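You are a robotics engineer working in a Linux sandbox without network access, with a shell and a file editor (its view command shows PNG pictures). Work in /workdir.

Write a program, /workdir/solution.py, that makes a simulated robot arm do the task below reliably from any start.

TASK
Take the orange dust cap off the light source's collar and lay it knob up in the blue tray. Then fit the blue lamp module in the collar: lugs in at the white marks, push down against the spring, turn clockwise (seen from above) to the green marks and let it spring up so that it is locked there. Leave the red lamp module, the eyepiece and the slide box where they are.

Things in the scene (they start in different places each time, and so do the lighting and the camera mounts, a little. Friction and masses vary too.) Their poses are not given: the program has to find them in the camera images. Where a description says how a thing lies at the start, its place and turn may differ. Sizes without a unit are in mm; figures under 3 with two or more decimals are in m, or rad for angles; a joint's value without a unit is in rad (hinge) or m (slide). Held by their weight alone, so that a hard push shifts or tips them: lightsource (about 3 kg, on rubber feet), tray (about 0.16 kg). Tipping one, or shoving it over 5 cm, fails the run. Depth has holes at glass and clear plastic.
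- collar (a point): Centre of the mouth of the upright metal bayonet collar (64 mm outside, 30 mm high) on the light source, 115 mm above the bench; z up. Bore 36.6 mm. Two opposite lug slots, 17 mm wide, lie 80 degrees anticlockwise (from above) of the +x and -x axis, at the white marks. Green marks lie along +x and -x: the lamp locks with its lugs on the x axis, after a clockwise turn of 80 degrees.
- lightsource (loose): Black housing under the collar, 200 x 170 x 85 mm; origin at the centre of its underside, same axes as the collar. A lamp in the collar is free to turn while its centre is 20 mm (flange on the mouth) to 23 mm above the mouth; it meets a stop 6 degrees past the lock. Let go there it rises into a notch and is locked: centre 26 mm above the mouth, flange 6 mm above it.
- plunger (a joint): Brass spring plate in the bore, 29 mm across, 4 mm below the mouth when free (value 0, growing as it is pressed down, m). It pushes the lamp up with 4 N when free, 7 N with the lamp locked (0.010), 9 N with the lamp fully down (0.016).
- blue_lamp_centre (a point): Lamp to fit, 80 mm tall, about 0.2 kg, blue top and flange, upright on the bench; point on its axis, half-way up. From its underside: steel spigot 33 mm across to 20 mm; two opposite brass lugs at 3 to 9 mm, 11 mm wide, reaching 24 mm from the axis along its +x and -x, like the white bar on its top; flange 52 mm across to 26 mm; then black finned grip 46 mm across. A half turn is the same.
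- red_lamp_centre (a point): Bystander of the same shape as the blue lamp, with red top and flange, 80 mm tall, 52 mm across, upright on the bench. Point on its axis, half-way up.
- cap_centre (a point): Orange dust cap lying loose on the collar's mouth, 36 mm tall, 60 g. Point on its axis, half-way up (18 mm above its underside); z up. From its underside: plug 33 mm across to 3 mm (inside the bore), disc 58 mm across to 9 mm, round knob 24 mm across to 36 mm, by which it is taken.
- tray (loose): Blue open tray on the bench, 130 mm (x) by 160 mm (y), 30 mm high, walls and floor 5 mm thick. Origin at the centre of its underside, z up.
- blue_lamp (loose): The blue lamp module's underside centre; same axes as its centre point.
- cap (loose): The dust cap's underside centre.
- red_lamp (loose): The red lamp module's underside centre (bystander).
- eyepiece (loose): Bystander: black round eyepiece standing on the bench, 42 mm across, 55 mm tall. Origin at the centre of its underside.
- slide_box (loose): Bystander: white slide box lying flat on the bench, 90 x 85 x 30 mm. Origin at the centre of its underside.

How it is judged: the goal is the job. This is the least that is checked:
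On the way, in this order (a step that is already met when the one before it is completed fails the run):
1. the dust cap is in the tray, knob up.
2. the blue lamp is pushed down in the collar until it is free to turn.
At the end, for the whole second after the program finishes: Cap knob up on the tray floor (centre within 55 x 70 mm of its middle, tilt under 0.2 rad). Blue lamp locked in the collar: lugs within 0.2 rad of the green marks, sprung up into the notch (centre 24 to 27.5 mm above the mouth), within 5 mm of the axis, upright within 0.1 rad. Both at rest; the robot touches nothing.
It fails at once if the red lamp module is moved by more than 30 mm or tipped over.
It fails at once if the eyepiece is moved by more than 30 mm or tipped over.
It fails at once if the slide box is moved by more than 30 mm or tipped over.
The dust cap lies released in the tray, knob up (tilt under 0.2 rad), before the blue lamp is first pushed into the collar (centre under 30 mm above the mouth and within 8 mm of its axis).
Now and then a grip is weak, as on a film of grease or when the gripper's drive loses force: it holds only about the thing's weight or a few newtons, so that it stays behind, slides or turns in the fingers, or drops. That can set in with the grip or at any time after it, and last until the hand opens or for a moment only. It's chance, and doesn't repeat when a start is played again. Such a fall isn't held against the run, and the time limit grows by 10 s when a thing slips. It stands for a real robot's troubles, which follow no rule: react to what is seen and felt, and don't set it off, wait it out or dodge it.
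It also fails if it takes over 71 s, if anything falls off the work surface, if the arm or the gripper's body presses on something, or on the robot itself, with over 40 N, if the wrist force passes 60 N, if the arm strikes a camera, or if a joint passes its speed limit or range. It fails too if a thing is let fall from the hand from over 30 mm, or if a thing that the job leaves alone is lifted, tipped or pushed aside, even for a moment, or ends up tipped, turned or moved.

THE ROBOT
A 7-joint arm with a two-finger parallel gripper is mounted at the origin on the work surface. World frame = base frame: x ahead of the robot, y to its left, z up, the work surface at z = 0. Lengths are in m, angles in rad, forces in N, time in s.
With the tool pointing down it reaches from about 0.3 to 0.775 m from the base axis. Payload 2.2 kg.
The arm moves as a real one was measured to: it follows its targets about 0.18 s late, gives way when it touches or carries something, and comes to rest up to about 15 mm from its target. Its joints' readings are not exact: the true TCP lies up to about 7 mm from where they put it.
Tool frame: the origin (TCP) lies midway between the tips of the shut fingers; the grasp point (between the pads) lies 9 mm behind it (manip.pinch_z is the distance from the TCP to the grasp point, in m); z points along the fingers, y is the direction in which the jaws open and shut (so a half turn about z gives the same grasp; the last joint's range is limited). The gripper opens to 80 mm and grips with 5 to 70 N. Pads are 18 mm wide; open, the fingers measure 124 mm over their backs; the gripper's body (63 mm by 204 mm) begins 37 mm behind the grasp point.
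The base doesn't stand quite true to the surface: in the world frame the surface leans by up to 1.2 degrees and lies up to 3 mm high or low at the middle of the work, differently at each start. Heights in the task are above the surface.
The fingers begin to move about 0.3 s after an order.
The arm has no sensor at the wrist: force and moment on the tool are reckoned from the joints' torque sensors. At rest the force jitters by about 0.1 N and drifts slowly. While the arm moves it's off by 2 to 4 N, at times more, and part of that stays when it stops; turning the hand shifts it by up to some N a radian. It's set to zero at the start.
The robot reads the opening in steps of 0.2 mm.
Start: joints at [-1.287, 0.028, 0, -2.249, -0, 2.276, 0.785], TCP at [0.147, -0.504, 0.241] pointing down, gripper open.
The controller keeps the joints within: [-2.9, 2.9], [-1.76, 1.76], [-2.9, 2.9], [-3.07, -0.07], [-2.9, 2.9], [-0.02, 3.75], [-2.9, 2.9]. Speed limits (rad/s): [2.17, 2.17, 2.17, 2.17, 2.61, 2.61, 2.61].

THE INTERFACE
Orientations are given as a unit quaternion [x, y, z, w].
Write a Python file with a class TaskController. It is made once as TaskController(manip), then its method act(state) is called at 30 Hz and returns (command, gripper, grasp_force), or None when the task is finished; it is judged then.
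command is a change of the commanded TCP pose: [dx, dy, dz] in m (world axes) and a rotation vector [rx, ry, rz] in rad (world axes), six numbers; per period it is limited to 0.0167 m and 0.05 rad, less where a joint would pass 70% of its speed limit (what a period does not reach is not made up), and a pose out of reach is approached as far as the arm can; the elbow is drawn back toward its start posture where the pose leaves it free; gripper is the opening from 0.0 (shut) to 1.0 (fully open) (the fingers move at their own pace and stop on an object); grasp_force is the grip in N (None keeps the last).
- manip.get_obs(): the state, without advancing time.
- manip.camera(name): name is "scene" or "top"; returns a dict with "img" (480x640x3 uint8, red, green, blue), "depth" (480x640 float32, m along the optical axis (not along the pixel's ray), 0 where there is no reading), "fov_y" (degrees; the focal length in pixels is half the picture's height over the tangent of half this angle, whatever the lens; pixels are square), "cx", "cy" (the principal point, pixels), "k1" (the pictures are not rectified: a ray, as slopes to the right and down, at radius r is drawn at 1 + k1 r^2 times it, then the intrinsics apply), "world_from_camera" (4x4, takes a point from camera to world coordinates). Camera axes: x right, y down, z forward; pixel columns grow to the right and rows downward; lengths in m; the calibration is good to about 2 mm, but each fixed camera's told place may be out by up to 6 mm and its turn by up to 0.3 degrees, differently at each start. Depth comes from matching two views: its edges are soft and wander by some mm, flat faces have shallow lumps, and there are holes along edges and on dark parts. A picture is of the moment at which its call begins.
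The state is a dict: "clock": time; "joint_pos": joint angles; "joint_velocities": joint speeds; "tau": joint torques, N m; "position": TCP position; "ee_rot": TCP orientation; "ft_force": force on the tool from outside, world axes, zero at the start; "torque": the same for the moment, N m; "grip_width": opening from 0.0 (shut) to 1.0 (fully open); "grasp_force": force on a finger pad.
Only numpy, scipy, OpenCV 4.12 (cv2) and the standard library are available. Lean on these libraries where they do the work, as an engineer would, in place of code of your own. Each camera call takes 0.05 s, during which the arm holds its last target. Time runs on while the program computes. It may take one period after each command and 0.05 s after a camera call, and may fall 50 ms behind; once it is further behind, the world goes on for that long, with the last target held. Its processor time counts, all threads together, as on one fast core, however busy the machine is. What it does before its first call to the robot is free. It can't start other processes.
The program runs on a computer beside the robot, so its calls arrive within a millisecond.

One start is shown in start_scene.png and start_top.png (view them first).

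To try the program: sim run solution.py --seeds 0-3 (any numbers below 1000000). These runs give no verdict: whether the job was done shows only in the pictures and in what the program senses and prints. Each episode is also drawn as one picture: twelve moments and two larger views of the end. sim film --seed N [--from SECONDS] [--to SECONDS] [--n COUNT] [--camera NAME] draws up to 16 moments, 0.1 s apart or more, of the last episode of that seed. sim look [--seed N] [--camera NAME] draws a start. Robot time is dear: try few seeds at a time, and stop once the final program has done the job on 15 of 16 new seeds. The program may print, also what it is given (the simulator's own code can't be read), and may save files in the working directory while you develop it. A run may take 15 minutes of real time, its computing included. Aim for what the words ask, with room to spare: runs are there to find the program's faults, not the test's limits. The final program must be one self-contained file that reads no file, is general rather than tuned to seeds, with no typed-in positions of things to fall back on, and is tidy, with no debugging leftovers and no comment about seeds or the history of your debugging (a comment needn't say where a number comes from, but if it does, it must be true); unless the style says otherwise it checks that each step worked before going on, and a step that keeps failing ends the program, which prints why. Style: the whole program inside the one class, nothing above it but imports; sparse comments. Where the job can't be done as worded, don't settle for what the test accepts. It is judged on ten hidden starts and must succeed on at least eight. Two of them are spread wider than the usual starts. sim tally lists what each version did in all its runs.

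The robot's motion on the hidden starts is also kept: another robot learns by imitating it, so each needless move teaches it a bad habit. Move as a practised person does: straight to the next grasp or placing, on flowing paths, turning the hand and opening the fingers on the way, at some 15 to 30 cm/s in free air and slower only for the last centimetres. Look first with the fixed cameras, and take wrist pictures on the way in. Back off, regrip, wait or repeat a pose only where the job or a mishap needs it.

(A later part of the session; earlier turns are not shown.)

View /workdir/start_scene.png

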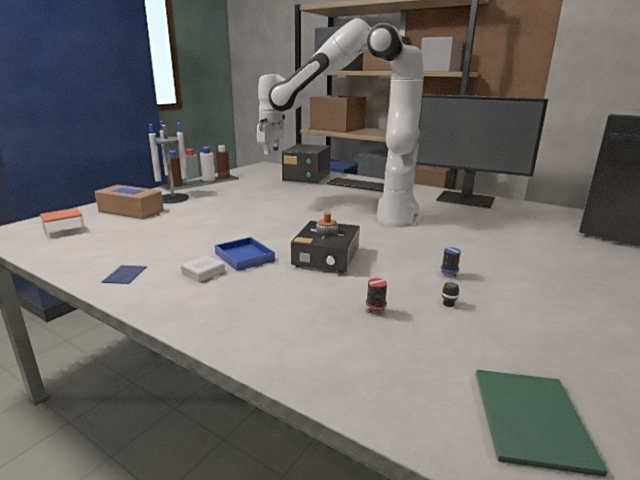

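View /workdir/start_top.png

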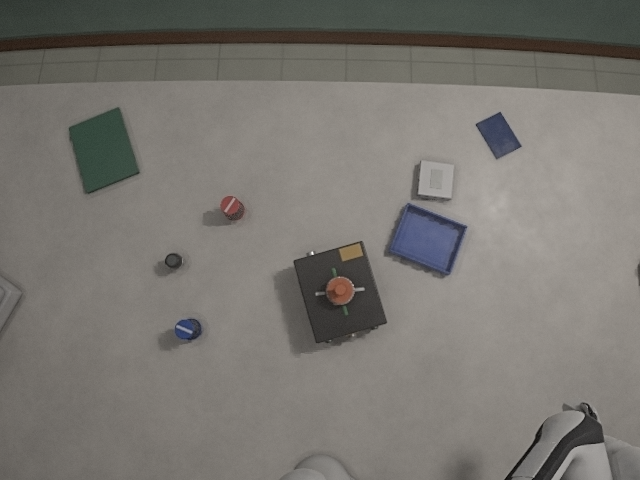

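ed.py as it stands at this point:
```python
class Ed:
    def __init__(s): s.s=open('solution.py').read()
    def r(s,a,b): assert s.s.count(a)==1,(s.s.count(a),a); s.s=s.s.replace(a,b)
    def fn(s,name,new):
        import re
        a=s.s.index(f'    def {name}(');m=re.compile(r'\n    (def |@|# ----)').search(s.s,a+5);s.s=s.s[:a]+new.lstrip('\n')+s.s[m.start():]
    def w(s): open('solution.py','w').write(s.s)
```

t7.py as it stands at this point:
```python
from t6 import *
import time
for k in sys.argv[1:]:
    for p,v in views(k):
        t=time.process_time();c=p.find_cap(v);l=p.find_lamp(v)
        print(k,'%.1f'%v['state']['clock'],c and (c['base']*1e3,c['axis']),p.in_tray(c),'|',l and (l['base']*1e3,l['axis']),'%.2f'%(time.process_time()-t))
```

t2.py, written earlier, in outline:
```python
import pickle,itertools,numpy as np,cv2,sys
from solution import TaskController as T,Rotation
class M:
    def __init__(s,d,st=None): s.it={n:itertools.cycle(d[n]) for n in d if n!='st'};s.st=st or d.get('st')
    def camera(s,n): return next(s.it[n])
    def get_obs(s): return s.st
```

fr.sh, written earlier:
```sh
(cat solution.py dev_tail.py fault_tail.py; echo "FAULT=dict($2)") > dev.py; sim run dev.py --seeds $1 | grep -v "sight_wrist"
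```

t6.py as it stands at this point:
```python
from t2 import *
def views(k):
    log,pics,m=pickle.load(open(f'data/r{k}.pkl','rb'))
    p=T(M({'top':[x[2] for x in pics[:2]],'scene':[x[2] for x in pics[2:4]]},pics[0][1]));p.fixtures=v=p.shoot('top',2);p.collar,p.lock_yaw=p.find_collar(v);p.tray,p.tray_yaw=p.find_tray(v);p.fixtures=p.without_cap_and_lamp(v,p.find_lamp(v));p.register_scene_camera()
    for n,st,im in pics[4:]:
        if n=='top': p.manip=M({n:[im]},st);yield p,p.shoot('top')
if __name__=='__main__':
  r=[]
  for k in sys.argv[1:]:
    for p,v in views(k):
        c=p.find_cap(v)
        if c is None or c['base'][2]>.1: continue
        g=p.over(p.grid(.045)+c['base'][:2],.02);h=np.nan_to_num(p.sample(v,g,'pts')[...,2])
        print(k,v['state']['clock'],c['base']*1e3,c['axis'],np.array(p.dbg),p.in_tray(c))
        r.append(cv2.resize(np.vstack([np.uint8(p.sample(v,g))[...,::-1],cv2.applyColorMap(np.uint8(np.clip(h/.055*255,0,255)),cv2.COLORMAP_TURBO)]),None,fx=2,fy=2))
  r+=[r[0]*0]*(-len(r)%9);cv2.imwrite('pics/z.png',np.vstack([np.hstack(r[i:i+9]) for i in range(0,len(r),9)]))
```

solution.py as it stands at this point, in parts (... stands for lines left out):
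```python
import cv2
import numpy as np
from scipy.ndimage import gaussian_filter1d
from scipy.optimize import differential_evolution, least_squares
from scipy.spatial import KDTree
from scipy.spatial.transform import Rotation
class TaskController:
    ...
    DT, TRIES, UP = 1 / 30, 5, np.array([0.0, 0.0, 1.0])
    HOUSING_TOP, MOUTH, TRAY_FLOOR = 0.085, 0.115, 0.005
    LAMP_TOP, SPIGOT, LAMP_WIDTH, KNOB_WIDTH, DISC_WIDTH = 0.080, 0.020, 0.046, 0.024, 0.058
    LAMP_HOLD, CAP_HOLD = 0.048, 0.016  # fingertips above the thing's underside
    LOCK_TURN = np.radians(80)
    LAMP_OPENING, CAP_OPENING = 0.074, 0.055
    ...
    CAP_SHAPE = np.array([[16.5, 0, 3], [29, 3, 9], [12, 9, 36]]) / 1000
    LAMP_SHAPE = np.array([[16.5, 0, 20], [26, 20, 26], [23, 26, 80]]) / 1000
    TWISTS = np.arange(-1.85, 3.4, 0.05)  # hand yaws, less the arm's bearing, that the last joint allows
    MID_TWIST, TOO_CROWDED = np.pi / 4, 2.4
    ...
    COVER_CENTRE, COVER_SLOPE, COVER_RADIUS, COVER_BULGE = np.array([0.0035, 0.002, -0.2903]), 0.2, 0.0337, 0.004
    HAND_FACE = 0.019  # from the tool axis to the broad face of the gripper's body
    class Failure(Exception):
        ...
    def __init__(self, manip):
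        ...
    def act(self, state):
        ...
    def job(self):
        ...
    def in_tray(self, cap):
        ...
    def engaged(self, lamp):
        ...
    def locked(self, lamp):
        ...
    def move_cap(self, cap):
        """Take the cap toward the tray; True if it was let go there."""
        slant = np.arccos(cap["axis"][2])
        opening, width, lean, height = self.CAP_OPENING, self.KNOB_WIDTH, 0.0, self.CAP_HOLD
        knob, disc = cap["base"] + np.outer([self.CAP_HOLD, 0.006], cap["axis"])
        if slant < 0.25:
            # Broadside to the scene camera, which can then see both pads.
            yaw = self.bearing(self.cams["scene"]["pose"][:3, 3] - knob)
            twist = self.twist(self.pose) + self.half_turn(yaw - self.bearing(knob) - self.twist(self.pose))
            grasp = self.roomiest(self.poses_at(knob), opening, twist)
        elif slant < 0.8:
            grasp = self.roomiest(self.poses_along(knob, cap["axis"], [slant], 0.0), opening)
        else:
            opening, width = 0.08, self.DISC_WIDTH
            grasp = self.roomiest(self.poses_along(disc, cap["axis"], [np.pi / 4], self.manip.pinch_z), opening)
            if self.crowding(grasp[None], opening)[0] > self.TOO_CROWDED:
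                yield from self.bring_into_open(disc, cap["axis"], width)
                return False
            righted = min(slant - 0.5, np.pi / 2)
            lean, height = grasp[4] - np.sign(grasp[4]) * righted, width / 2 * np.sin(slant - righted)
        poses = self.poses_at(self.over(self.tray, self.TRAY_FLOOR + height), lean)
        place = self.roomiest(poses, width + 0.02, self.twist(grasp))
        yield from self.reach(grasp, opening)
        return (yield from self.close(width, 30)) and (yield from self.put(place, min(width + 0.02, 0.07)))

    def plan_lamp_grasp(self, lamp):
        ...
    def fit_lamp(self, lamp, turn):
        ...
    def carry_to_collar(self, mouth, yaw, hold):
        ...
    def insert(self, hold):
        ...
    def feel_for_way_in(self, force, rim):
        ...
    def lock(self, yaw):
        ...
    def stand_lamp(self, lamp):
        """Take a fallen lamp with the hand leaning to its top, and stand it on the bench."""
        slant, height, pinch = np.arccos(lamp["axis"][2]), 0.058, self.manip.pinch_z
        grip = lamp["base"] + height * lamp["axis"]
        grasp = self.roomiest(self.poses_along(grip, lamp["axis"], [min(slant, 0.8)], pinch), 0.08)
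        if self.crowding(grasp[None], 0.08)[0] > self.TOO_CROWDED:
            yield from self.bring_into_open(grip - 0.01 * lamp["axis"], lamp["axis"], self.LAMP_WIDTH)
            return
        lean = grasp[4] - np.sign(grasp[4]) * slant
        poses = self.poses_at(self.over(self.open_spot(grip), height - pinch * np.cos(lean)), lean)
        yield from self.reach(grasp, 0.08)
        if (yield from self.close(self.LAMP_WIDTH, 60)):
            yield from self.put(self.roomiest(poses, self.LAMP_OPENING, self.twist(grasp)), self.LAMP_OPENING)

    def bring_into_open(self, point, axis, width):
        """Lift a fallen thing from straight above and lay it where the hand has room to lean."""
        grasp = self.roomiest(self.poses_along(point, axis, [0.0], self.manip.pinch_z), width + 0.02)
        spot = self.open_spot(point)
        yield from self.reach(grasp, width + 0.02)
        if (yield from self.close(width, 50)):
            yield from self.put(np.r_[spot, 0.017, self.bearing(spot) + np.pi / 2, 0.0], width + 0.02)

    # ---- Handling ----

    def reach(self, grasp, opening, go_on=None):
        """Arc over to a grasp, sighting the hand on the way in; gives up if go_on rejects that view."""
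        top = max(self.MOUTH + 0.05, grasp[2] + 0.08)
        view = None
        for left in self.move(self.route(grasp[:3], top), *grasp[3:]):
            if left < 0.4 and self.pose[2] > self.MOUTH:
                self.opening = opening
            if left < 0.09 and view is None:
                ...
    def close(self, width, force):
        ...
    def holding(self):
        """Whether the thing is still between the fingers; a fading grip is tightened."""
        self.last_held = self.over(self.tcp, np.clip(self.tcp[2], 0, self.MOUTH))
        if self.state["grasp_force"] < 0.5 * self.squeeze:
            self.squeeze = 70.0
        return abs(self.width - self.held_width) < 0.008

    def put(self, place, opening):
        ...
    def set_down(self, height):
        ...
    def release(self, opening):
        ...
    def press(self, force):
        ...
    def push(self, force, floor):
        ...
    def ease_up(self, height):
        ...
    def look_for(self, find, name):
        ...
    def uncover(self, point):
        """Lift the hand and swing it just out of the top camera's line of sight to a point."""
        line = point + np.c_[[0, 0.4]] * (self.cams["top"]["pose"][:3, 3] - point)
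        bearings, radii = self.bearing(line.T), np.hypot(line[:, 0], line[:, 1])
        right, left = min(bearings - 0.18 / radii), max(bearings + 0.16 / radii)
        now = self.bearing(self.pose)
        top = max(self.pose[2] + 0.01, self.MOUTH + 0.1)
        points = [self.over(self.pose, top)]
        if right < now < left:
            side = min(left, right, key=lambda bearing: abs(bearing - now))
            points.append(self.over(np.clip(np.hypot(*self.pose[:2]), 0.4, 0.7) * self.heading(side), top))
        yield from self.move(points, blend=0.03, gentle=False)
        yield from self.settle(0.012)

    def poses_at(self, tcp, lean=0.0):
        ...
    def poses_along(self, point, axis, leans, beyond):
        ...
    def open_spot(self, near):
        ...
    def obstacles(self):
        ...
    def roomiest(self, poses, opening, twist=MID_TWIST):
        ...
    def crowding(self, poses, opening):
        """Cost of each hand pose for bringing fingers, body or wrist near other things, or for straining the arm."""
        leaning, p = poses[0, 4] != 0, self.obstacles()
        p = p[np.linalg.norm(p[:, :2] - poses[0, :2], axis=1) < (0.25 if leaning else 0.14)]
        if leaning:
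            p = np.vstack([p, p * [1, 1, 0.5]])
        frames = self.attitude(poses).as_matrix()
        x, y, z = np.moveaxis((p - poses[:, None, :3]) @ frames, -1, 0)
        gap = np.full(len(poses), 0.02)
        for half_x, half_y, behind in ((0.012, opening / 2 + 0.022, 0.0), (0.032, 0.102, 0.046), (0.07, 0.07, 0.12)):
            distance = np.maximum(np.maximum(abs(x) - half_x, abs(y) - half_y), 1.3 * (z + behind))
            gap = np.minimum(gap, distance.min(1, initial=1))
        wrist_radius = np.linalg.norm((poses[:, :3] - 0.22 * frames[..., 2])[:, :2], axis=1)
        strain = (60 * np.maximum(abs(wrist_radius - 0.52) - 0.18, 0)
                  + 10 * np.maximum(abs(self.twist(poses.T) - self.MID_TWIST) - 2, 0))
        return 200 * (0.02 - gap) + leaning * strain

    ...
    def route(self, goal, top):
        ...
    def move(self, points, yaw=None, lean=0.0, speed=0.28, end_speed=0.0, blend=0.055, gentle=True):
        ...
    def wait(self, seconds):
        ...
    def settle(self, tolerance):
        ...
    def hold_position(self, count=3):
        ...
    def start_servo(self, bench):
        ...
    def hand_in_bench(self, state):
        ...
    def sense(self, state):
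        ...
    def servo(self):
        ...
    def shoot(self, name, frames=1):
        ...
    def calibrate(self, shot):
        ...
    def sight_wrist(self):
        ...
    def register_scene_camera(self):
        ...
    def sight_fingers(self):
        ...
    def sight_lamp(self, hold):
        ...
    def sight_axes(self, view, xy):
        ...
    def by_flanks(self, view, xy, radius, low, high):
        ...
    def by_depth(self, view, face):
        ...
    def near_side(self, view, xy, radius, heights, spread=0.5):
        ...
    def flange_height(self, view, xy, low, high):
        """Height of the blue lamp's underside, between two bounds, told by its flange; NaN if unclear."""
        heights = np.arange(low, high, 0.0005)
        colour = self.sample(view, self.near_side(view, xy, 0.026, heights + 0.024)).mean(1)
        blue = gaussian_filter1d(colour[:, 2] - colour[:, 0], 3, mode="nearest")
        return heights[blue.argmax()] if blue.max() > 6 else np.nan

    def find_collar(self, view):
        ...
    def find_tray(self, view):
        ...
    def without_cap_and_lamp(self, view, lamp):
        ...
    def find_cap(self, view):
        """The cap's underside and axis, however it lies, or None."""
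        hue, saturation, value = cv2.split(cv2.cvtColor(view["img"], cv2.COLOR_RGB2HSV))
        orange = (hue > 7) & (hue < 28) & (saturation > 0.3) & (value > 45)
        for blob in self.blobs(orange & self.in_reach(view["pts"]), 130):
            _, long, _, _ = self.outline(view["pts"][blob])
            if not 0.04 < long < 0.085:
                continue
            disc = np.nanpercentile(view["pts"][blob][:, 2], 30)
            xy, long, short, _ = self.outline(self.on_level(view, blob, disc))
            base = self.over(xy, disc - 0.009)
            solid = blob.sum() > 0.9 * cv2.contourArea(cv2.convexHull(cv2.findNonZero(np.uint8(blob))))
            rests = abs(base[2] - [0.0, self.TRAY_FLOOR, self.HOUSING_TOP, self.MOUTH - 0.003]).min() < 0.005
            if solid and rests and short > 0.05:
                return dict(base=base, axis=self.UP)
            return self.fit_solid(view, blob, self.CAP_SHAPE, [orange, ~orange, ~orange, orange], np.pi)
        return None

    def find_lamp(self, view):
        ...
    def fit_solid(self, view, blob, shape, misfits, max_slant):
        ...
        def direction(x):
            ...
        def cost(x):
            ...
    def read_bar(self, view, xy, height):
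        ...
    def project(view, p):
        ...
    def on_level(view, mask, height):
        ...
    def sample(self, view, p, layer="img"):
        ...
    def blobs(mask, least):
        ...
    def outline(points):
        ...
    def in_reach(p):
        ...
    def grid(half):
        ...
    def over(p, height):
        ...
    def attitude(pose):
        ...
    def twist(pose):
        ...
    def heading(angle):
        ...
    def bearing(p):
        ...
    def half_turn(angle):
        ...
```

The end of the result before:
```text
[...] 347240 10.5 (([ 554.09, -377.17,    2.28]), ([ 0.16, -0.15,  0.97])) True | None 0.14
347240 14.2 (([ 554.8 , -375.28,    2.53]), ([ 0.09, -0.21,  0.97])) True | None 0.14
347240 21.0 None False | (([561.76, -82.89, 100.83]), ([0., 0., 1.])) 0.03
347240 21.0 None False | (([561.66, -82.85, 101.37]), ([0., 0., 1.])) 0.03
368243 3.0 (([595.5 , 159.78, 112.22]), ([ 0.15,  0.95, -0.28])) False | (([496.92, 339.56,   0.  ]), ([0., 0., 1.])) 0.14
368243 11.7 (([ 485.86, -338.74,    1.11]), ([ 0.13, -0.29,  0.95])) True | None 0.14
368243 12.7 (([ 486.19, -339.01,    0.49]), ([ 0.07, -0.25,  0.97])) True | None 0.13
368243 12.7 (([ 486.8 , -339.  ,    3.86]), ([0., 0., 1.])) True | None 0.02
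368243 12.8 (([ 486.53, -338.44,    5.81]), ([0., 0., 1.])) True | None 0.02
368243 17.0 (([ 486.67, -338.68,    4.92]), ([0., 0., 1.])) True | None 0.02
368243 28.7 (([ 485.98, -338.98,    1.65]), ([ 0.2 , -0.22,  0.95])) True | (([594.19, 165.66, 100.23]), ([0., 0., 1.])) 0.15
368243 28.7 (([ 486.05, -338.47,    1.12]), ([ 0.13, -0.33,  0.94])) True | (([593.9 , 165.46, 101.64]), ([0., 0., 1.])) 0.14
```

```bash
cd /workdir; python3 - <<'E'
from ed import Ed
e=Ed()
e.r('''            disc = np.nanpercentile''','''            # The rim's colour is mixed with the background's, so outline it half-way between the two.
            around = cv2.dilate(np.uint8(blob), np.ones((7, 7))) > 0
            blob = around & (warmth > (np.median(warmth[blob]) + np.percentile(warmth[around & ~blob], 30)) / 2)
            disc = np.nanpercentile''')
e.r('''(value > 45)
''','''(value > 45)
        warmth = view["img"][..., 0] - view["img"][..., 2]
''')
e.r('[orange, ~orange, ~orange, orange]','[blob, ~blob, ~blob, blob]')
e.r('short > 0.05:','short > 0.053:')
e.r('''self.last_held = self.over(self.tcp, np.clip(self.tcp[2], 0, self.MOUTH))''','''self.last_held = self.over(self.tcp + 0.3 * self.speed, np.clip(self.tcp[2], 0, self.MOUTH))''')
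e.r('bearings - 0.18 / radii','bearings - 0.2 / radii')
e.w()
E
OMP_NUM_THREADS=1 python3 t7.py capdrop8 lampdrop9 363349 357985 347240 368243 | sed 's/array//g' | grep -v "None False" | cut -d'|' -f1 | awk 'NR%2'; sh fr.sh 8 "cap=.05,off=np.array([.004,.002,0])"; sh fr.sh 9 "lamp=.13"
```

```text
capdrop8 7.0 (([ 495.63, -130.14,   23.98]), ([-0.84,  0.24, -0.48])) False 
capdrop8 9.5 (([ 495.42, -129.8 ,   25.33]), ([-0.8 ,  0.28, -0.53])) False 
capdrop8 9.9 (([ 494.61, -129.7 ,   23.98]), ([-0.82,  0.3 , -0.5 ])) False 
capdrop8 15.6 (([ 481.88, -124.73,   25.56]), ([-0.49,  0.71, -0.51])) False 
capdrop8 20.4 (([ 486.3 , -131.38,   25.36]), ([-0.5 ,  0.73, -0.47])) False 
capdrop8 25.3 (([ 488.94, -136.36,   24.17]), ([-0.48,  0.73, -0.48])) False 
lampdrop9 2.3 (([ 540.85, -128.38,  111.31]), ([ 0.03, -0.04,  1.  ])) False 
lampdrop9 14.2 (([ 470.68, -409.2 ,    3.47]), ([0., 0., 1.])) True 
lampdrop9 14.7 (([ 470.5 , -408.57,    5.38]), ([0., 0., 1.])) True 
lampdrop9 16.2 (([ 469.77, -409.8 ,    2.39]), ([ 0.12, -0.16,  0.98])) True 
lampdrop9 25.0 (([ 470.66, -409.14,    3.68]), ([0., 0., 1.])) True 
lampdrop9 29.5 (([ 470.54, -408.7 ,    4.98]), ([0., 0., 1.])) True 
363349 11.5 (([ 515.06, -411.69,    2.58]), ([ 0.16, -0.22,  0.96])) True 
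363349 21.8 (([ 515.35, -411.74,    1.96]), ([ 0.18, -0.19,  0.97])) True 
357985 2.8 (([558.1 , 112.07, 109.56]), ([0., 0., 1.])) False 
357985 14.9 (([ 557.  , -368.65,    3.13]), ([ 0.1 , -0.15,  0.98])) True 
357985 21.9 (([ 557.04, -368.9 ,    2.5 ]), ([ 0.11, -0.14,  0.98])) True 
347240 10.5 (([ 556.71, -375.84,    2.99]), ([0., 0., 1.])) True 
368243 3.0 (([594.7 , 161.85, 110.53]), ([-0.13,  0.99, -0.07])) False 
368243 12.7 (([ 485.78, -340.  ,    1.55]), ([ 0.1 , -0.15,  0.98])) True 
368243 12.8 (([ 485.49, -339.21,    4.21]), ([ 0.18, -0.01,  0.98])) True 
368243 28.7 (([ 485.69, -340.45,    2.21]), ([ 0.16, -0.11,  0.98])) True 
seed 8: ran (27.4 s, 0.3 s of it while the program computed)
  peaks (forces smoothed over 0.04 s; joint_speed as a share of its limit): {'wrist_N': 16.51, 'joint_speed': 0.63}
  printed:
      t=0.0 find_lamp [ 63.3 210.7 -75. ] [0. 0. 1.] 16.5 cpu 0.024
      t=3.2 sight_fingers [4.2 1.5 1.3] tilt [5.2 4.  0. ] cpu 0.016
      INJECT cap t=5.4
      t=7.2 find_cap [ 489.9 -139.5   -1.2] [-0.0908 -0.0717  0.9933] tray [ 386.1 -208.6] cpu 0.140
      plan [0.6082 0.319  0.048  1.3831 0.    ] 1.1074419480145834
      t=15.9 find_cap [ 394.4 -215.5    4.6] [-0.0784 -0.064   0.9949] tray [ 386.1 -208.6] cpu 0.128
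      t=19.2 sight_lamp [ 4.1 -0.9  nan] cpu 0.024
      t=19.7 sight_lamp [ 2.5 -1.1  nan] cpu 0.017
      t=20.4 push [-4.7 -3.6  6. ] F -1.8
      t=21.0 push [-2.3 -1.  -8.2] F 3.3
      t=21.9 lock [ -2.2  -0.5 -20.7] F 13.1
      t=23.4 ease_up [  1.    0.2 -20.9] F 14.8
      t=25.9 find_lamp [-1.  -1.4 28.4] [0. 0. 1.] -0.3 cpu 0.012
    Done: the cap is in the tray and the lamp is locked.
    log 388174
    grip changes [(4.9, 30), (5.1, 23), (5.7, 0), (10.2, 30), (17.5, 60)]
seed 8 drawn, picture: /workdir/pics/film_20_8.png
1 run
seed 9: ran (44.68 s, 0.58 s of it while the program computed)
  peaks (forces smoothed over 0.04 s; joint_speed as a share of its limit): {'wrist_N': 24.1, 'joint_speed': 0.63}
  printed:
      t=0.0 find_lamp [ 33.6 459.7 -75. ] [0. 0. 1.] -62.2 cpu 0.024
      t=2.6 sight_fingers [-2.1 -5.1  0.2] tilt [1.4 2.4 0. ] cpu 0.013
      plan [0.5743 0.3317 0.048  1.4238 0.    ] -0.659648868440836
      t=10.5 find_cap [ 470.6 -408.8    4.7] [0. 0. 1.] tray [ 467.8 -410. ] cpu 0.007
      INJECT lamp t=12.6
      t=14.2 find_lamp [ -3.2 419.3 -49.2] [-0.9849  0.1573 -0.0723] None cpu 0.200
      t=14.6 find_lamp [ -3.8 418.6 -50.9] [-0.9871  0.1539 -0.0444] None cpu 0.164
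      t=24.0 find_lamp [ 44.1 350.1 -47. ] [ 0.2669 -0.9563 -0.1193] None cpu 0.154
      t=24.4 find_lamp [ 43.4 350.3 -46.8] [ 0.2743 -0.9496 -0.1515] None cpu 0.143
      t=32.5 find_lamp [ 53.2 303.8 -75. ] [0. 0. 1.] -54.6 cpu 0.012
      plan [0.5938 0.1758 0.048  1.3878 0.    ] -0.7921213167772209
      t=36.9 sight_lamp [-0.2  0.3 -1.5] cpu 0.013
      t=37.3 sight_lamp [-1.9 -0.7 -1.5] cpu 0.015
      t=38.0 push [0.4 1.1 4.6] F -3.0
      t=38.6 push [ 2.5  0.5 -8.6] F 1.9
      t=39.1 lock [  2.7   0.5 -19.6] F 13.3
      t=40.7 ease_up [  2.7  -1.2 -19.2] F 12.1
      t=43.1 find_lamp [ 1.8  1.1 26.8] [0. 0. 1.] 0.8 cpu 0.012
    Done: the cap is in the tray and the lamp is locked.
    log 374770
    grip changes [(4.0, 30), (12.1, 60), (12.9, 0), (17.8, 34), (17.8, 50), (27.3, 59), (34.9, 60)]
seed 9 drawn, picture: /workdir/pics/film_21_9.png
1 run
```

```bash
cd /workdir; sed 's/^            if solid and rests/            print("   ",solid,round(base[2],4),round(long,4),round(short,4))\n&/' solution.py > /tmp/solution.py; cp t2.py t6.py t7.py /tmp; OMP_NUM_THREADS=1 python3 /tmp/t7.py 388174 363349 357985 368243| grep "^   "
cat > v6.py <<'E'
from t2 import *
r=[]
for k in sys.argv[1:]:
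    log,pics,m=pickle.load(open(f'data/r{k}.pkl','rb'))
    S=[p[2] for p in pics if p[0]=='scene'];t=T(None);cam=t.calibrate(S[0])
    u,v=np.int32(t.project(cam,np.r_[m['collar'],.16]))
    r.append(np.vstack([cv2.resize(c['img'][v-30:v+30,u-25:u+25,::-1],None,fx=6,fy=6,interpolation=0) for c in S[3:6]]))
cv2.imwrite('pics/z.png',np.hstack(r))
E
python3 v6.py 388174 363349 357985 368243 347240 374770
```

View /workdir/pics/z.png

View /workdir/pics/film_21_9.png

```text
    True -0.0027 0.057 0.0526
    True 0.0001 0.0568 0.0508
    True 0.0049 0.0545 0.052
    True 0.0046 0.0545 0.052
    True 0.0062 0.0544 0.0519
    True 0.0043 0.0545 0.052
    True 0.1096 0.0571 0.0545
    True 0.0039 0.0536 0.0517
    True 0.0033 0.0545 0.0531
    True 0.0038 0.0536 0.0517
    True 0.0033 0.0536 0.0517
    True 0.1096 0.0554 0.0547
    True 0.0034 0.0523 0.0512
    True 0.0047 0.0522 0.0511
    True 0.0039 0.0544 0.0512
    True 0.004 0.0532 0.0522
    True 0.1083 0.0556 0.0274
    True 0.0039 0.0539 0.0529
    True 0.003 0.0541 0.053
    True 0.0033 0.0541 0.053
    True 0.0049 0.054 0.0529
    True 0.0039 0.0539 0.0529
    True 0.0031 0.0541 0.053
    True 0.0038 0.054 0.0529
```

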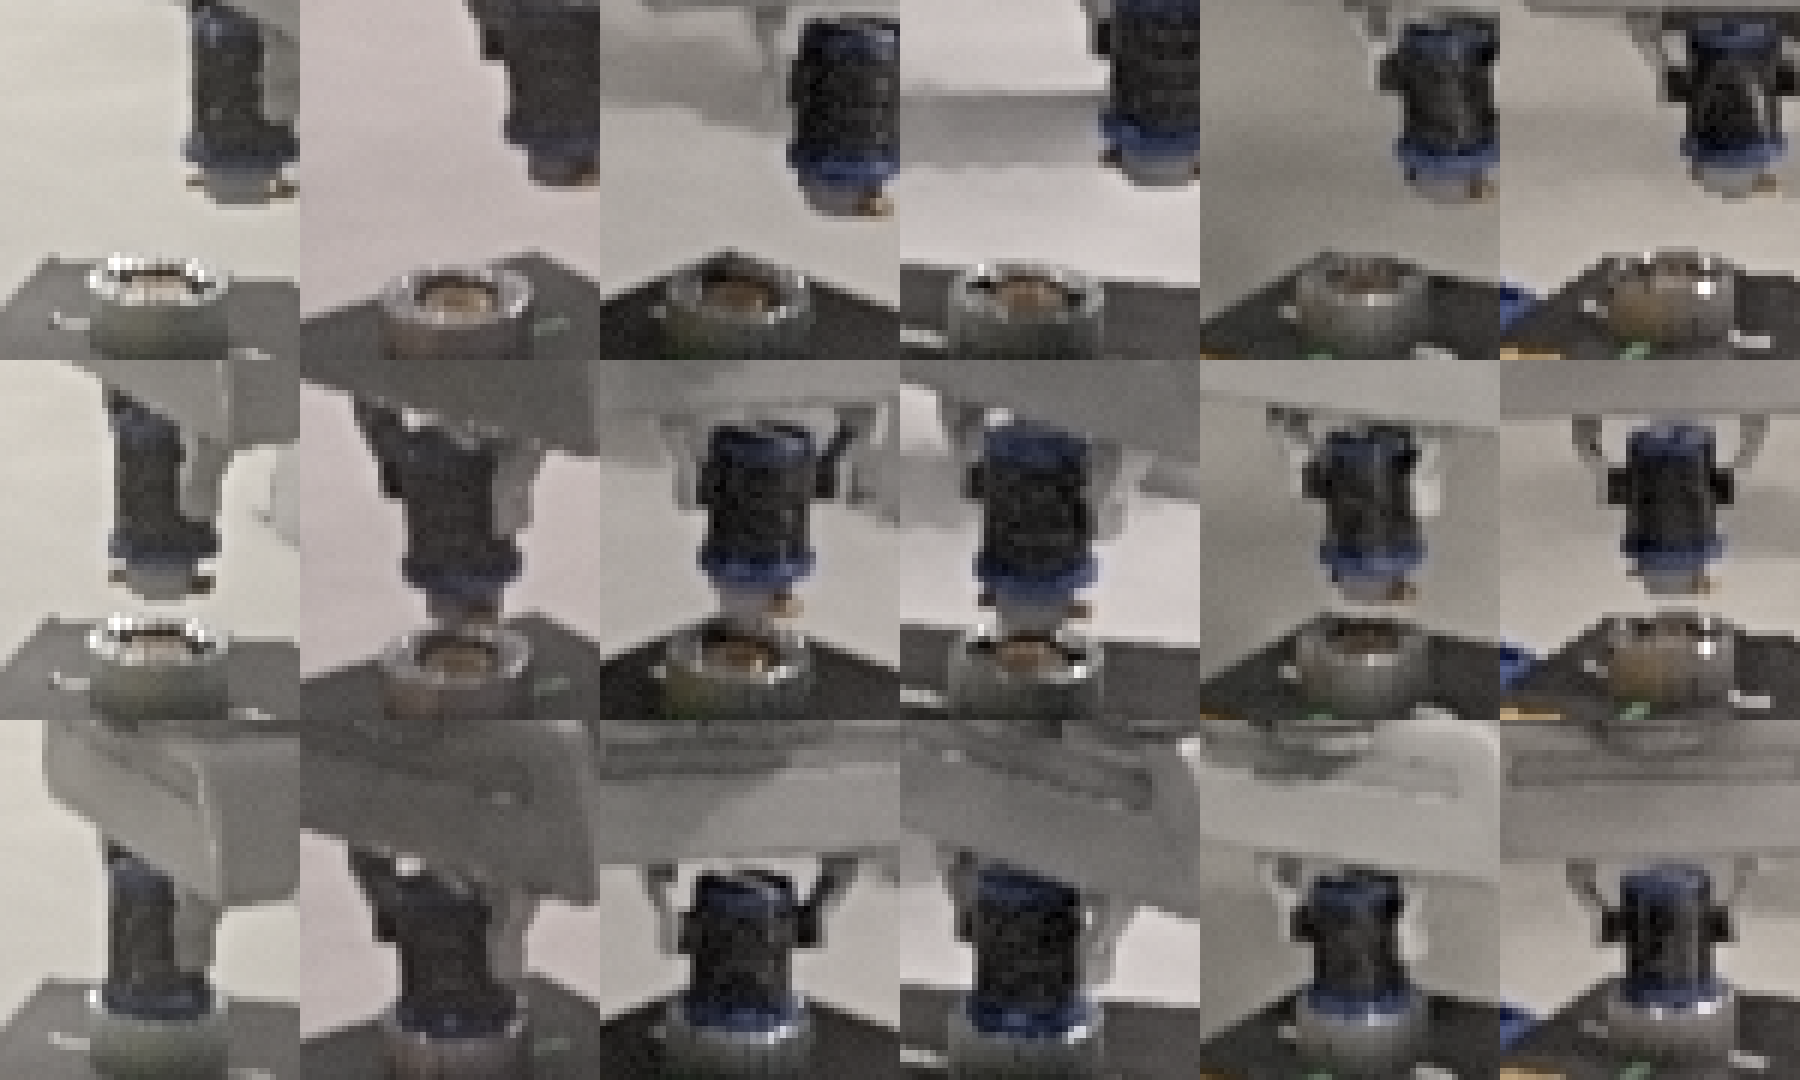

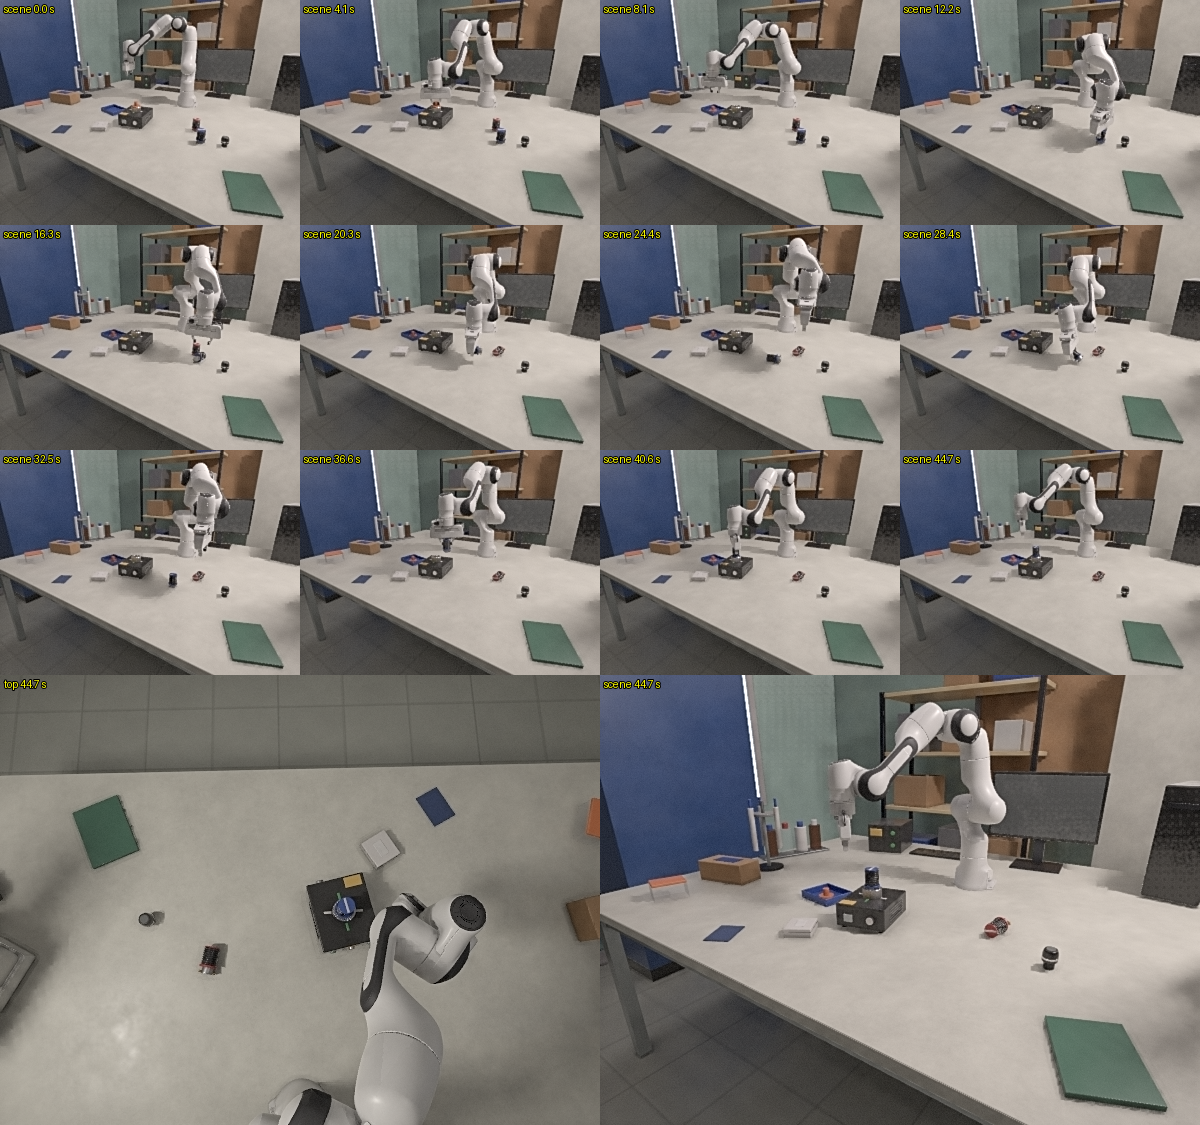

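```bash
cd /workdir; python3 - <<'E'
from ed import Ed
e=Ed()
e.r('short > 0.053:','short > 0.048:')
e.r('if blue.max() > 6 else','if blue.max() - np.median(blue) > 6 else')
e.fn('bring_into_open','''
    def bring_into_open(self, point, axis, width):
        """Lift a fallen thing as it lies and lay it where the hand has room to lean to its top."""
        opening = width + 0.02
        poses = self.poses_along(point, axis, [0.0, -0.2, -0.4, -0.6], self.manip.pinch_z)
        costs = self.crowding(poses, opening)
        if costs.min() > 2 * self.TOO_CROWDED:
            raise self.Failure("a fallen thing lies where the hand has no room to take it")
        grasp, spot = poses[np.argmin(costs + 0.1 * abs(self.twist(poses.T) - np.pi / 2))], self.open_spot(point)
        yield from self.reach(grasp, opening)
        if (yield from self.close(width, 50)):
            yield from self.put(np.r_[spot, 0.017, self.bearing(spot) + np.pi / 2, grasp[4]], opening)
''')
e.r('grip - 0.01 * lamp["axis"]','grip - 0.016 * lamp["axis"]')
e.r('poses[0, 4] != 0,','poses[:, 4].any(),')
e.w()
E
sh fr.sh 9 "lamp=.13"; sh fr.sh 10 "off=np.array([-.004,.005,0]),lug=.25"; sh fr.sh 11 "weak='push'"
```

```text
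seed 9: ran (44.79 s, 1.41 s of it while the program computed)
  peaks (forces smoothed over 0.04 s; joint_speed as a share of its limit): {'wrist_N': 6.84, 'joint_speed': 0.65}
  printed:
      t=0.0 find_lamp [ 33.6 459.7 -75. ] [0. 0. 1.] -62.2 cpu 0.026
      t=2.6 sight_fingers [-2.1 -5.1  0.2] tilt [1.4 2.4 0. ] cpu 0.012
      plan [0.5743 0.3317 0.048  1.4238 0.    ] -0.659648868440836
      t=10.5 find_cap [ 470.6 -408.8    4.7] [0. 0. 1.] tray [ 467.8 -410. ] cpu 0.004
      INJECT lamp t=12.6
      t=14.2 find_lamp [ -3.2 419.3 -49.2] [-0.9849  0.1573 -0.0723] None cpu 0.184
      t=14.6 find_lamp [ -3.8 418.6 -50.9] [-0.9871  0.1539 -0.0444] None cpu 0.184
      t=23.3 find_lamp [ 71.6 258.  -50.2] [-0.2673  0.9622 -0.0516] None cpu 0.152
      t=23.7 find_lamp [ 71.6 258.2 -50.9] [-0.2685  0.9617 -0.0552] None cpu 0.164
      t=29.8 find_lamp [ 64.9 259.3 -51.1] [-0.278   0.9592 -0.0512] None cpu 0.144
      t=30.2 find_lamp [ 64.1 258.9 -53.5] [-0.2675  0.9632 -0.0256] None cpu 0.163
      t=36.2 find_lamp [ 64.3 258.  -50.2] [-0.2361  0.9687 -0.0773] None cpu 0.152
      t=36.6 find_lamp [ 64.4 258.  -51.3] [-0.2413  0.9693 -0.0474] None cpu 0.156
      t=42.7 find_lamp [ 64.4 259.5 -51.3] [-0.2513  0.9671 -0.0383] None cpu 0.152
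      t=43.1 find_lamp [ 65.6 259.8 -52. ] [-0.2679  0.9632 -0.0225] None cpu 0.164
    Stopped: the lamp could not be locked in the collar.
    log 374770
    grip changes [(4.0, 30), (12.1, 60), (12.9, 0), (18.4, 50), (20.8, 17), (20.9, 12), (20.9, 50), (26.3, 50), (32.7, 50), (32.9, 37), (32.9, 13), (33.1, 70), (39.2, 50)]
seed 9 drawn, picture: /workdir/pics/film_22_9.png
1 run
seed 10: stopped at 71.00 s: out of time (71.0 s)
  peaks (forces smoothed over 0.04 s; joint_speed as a share of its limit): {'wrist_N': 13.0, 'joint_speed': 0.51}
  printed:
      t=0.0 find_lamp [ -4.5 392.5 -75. ] [0. 0. 1.] 5.9 cpu 0.024
      t=2.6 sight_fingers [ 5.6 -5.4  4.4] tilt [13.8 15.5  0. ] cpu 0.017
      plan [0.5271 0.2697 0.048  2.7729 0.    ] -1.8478629639113335
      t=9.7 find_cap [ 484.6 -319.7    5. ] [0. 0. 1.] tray [ 479.7 -315.3] cpu 0.008
      t=13.4 sight_lamp [ 8.3  3.5 -0.5] cpu 0.016
      t=13.9 sight_lamp [ 7.8  2.8 -1. ] cpu 0.013
      t=14.6 push [ 2.  -8.1  4.7] F -2.4
      t=15.3 feel_for_way_in [ 4.8 -8.6 -0.1] F 8.3
    The lamp does not enter; putting it down to take it afresh.
      t=28.7 find_lamp [ 24.9 236.2 -75. ] [0. 0. 1.] 84.3 cpu 0.012
      plan [0.5566 0.1133 0.048  0.7009 0.    ] -0.0745279777670374
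      t=32.8 sight_lamp [-0.4  1.2  1.5] cpu 0.018
      t=33.2 sight_lamp [-0.   1.1  2. ] cpu 0.014
      t=34.0 push [ 5.8 -1.9  4.7] F -1.0
      t=34.6 feel_for_way_in [ 9.1 -2.7 -1.3] F 9.1
    The lamp does not enter; putting it down to take it afresh.
      t=47.9 find_lamp [ 81.8 215.6 -75. ] [0. 0. 1.] -80.6 cpu 0.012
      plan [0.6135 0.0927 0.048  0.7    0.    ] -0.3392781197626902
      t=52.0 sight_lamp [-0.2  1.7 -1. ] cpu 0.016
      t=52.5 sight_lamp [0.2 2.3 0. ] cpu 0.014
      t=53.2 push [ 6.3 -2.8  4.5] F -1.6
      t=53.9 feel_for_way_in [ 9.5 -3.6  0.3] F 8.4
    The lamp does not enter; putting it down to take it afresh.
      t=67.2 find_lamp [ 83.1 215.7 -75. ] [0. 0. 1.] -65.2 cpu 0.012
      plan [0.6147 0.0928 0.048  0.6999 0.    ] -0.6068760436761939
seed 10 drawn, picture: /workdir/pics/film_23_10.png
1 run
seed 11: ran (26.74 s, 0.07 s of it while the program computed)
  peaks (forces smoothed over 0.04 s; joint_speed as a share of its limit): {'wrist_N': 22.81, 'joint_speed': 0.49}
  printed:
      t=0.0 find_lamp [-27.9 464.3 -75. ] [0. 0. 1.] -75.4 cpu 0.028
      t=2.6 sight_fingers [10.  -2.9 -2.9] tilt [6.4 4.4 0. ] cpu 0.020
      plan [0.4807 0.3794 0.048  1.2181 0.    ] -0.4288911741237651
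      t=10.9 find_cap [ 371.5 -367.7    2.8] [0. 0. 1.] tray [ 368.7 -369.4] cpu 0.012
      t=14.9 sight_lamp [-1.8  nan  1.5] cpu 0.016
      t=15.4 sight_lamp [-2.9  nan  2.5] cpu 0.016
      t=16.0 push [4.1 1.2 5.2] F 0.2
      INJECT weak t=16.0
      t=16.6 push [ 3.1  1.9 -8. ] F 3.5
    The lamp slid in the fingers; taking a new grip.
      t=17.7 ease_up [  4.2   3.1 -35. ] F 18.1
      t=19.9 push [ 3.3  2.5 -3. ] F 1.0
      t=20.5 push [ 3.2  2.5 -7.1] F 3.6
      t=21.1 lock [  4.    2.6 -19.4] F 17.4
      t=22.7 ease_up [  4.7   1.  -19. ] F 16.4
      t=25.3 find_lamp [ 1.2  0.7 25.6] [0. 0. 1.] -0.3 cpu 0.015
    Done: the cap is in the tray and the lamp is locked.
    log 344790
    grip changes [(4.2, 30), (12.5, 60), (16.1, 5), (19.9, 60)]
seed 11 drawn, picture: /workdir/pics/film_24_11.png
1 run
```

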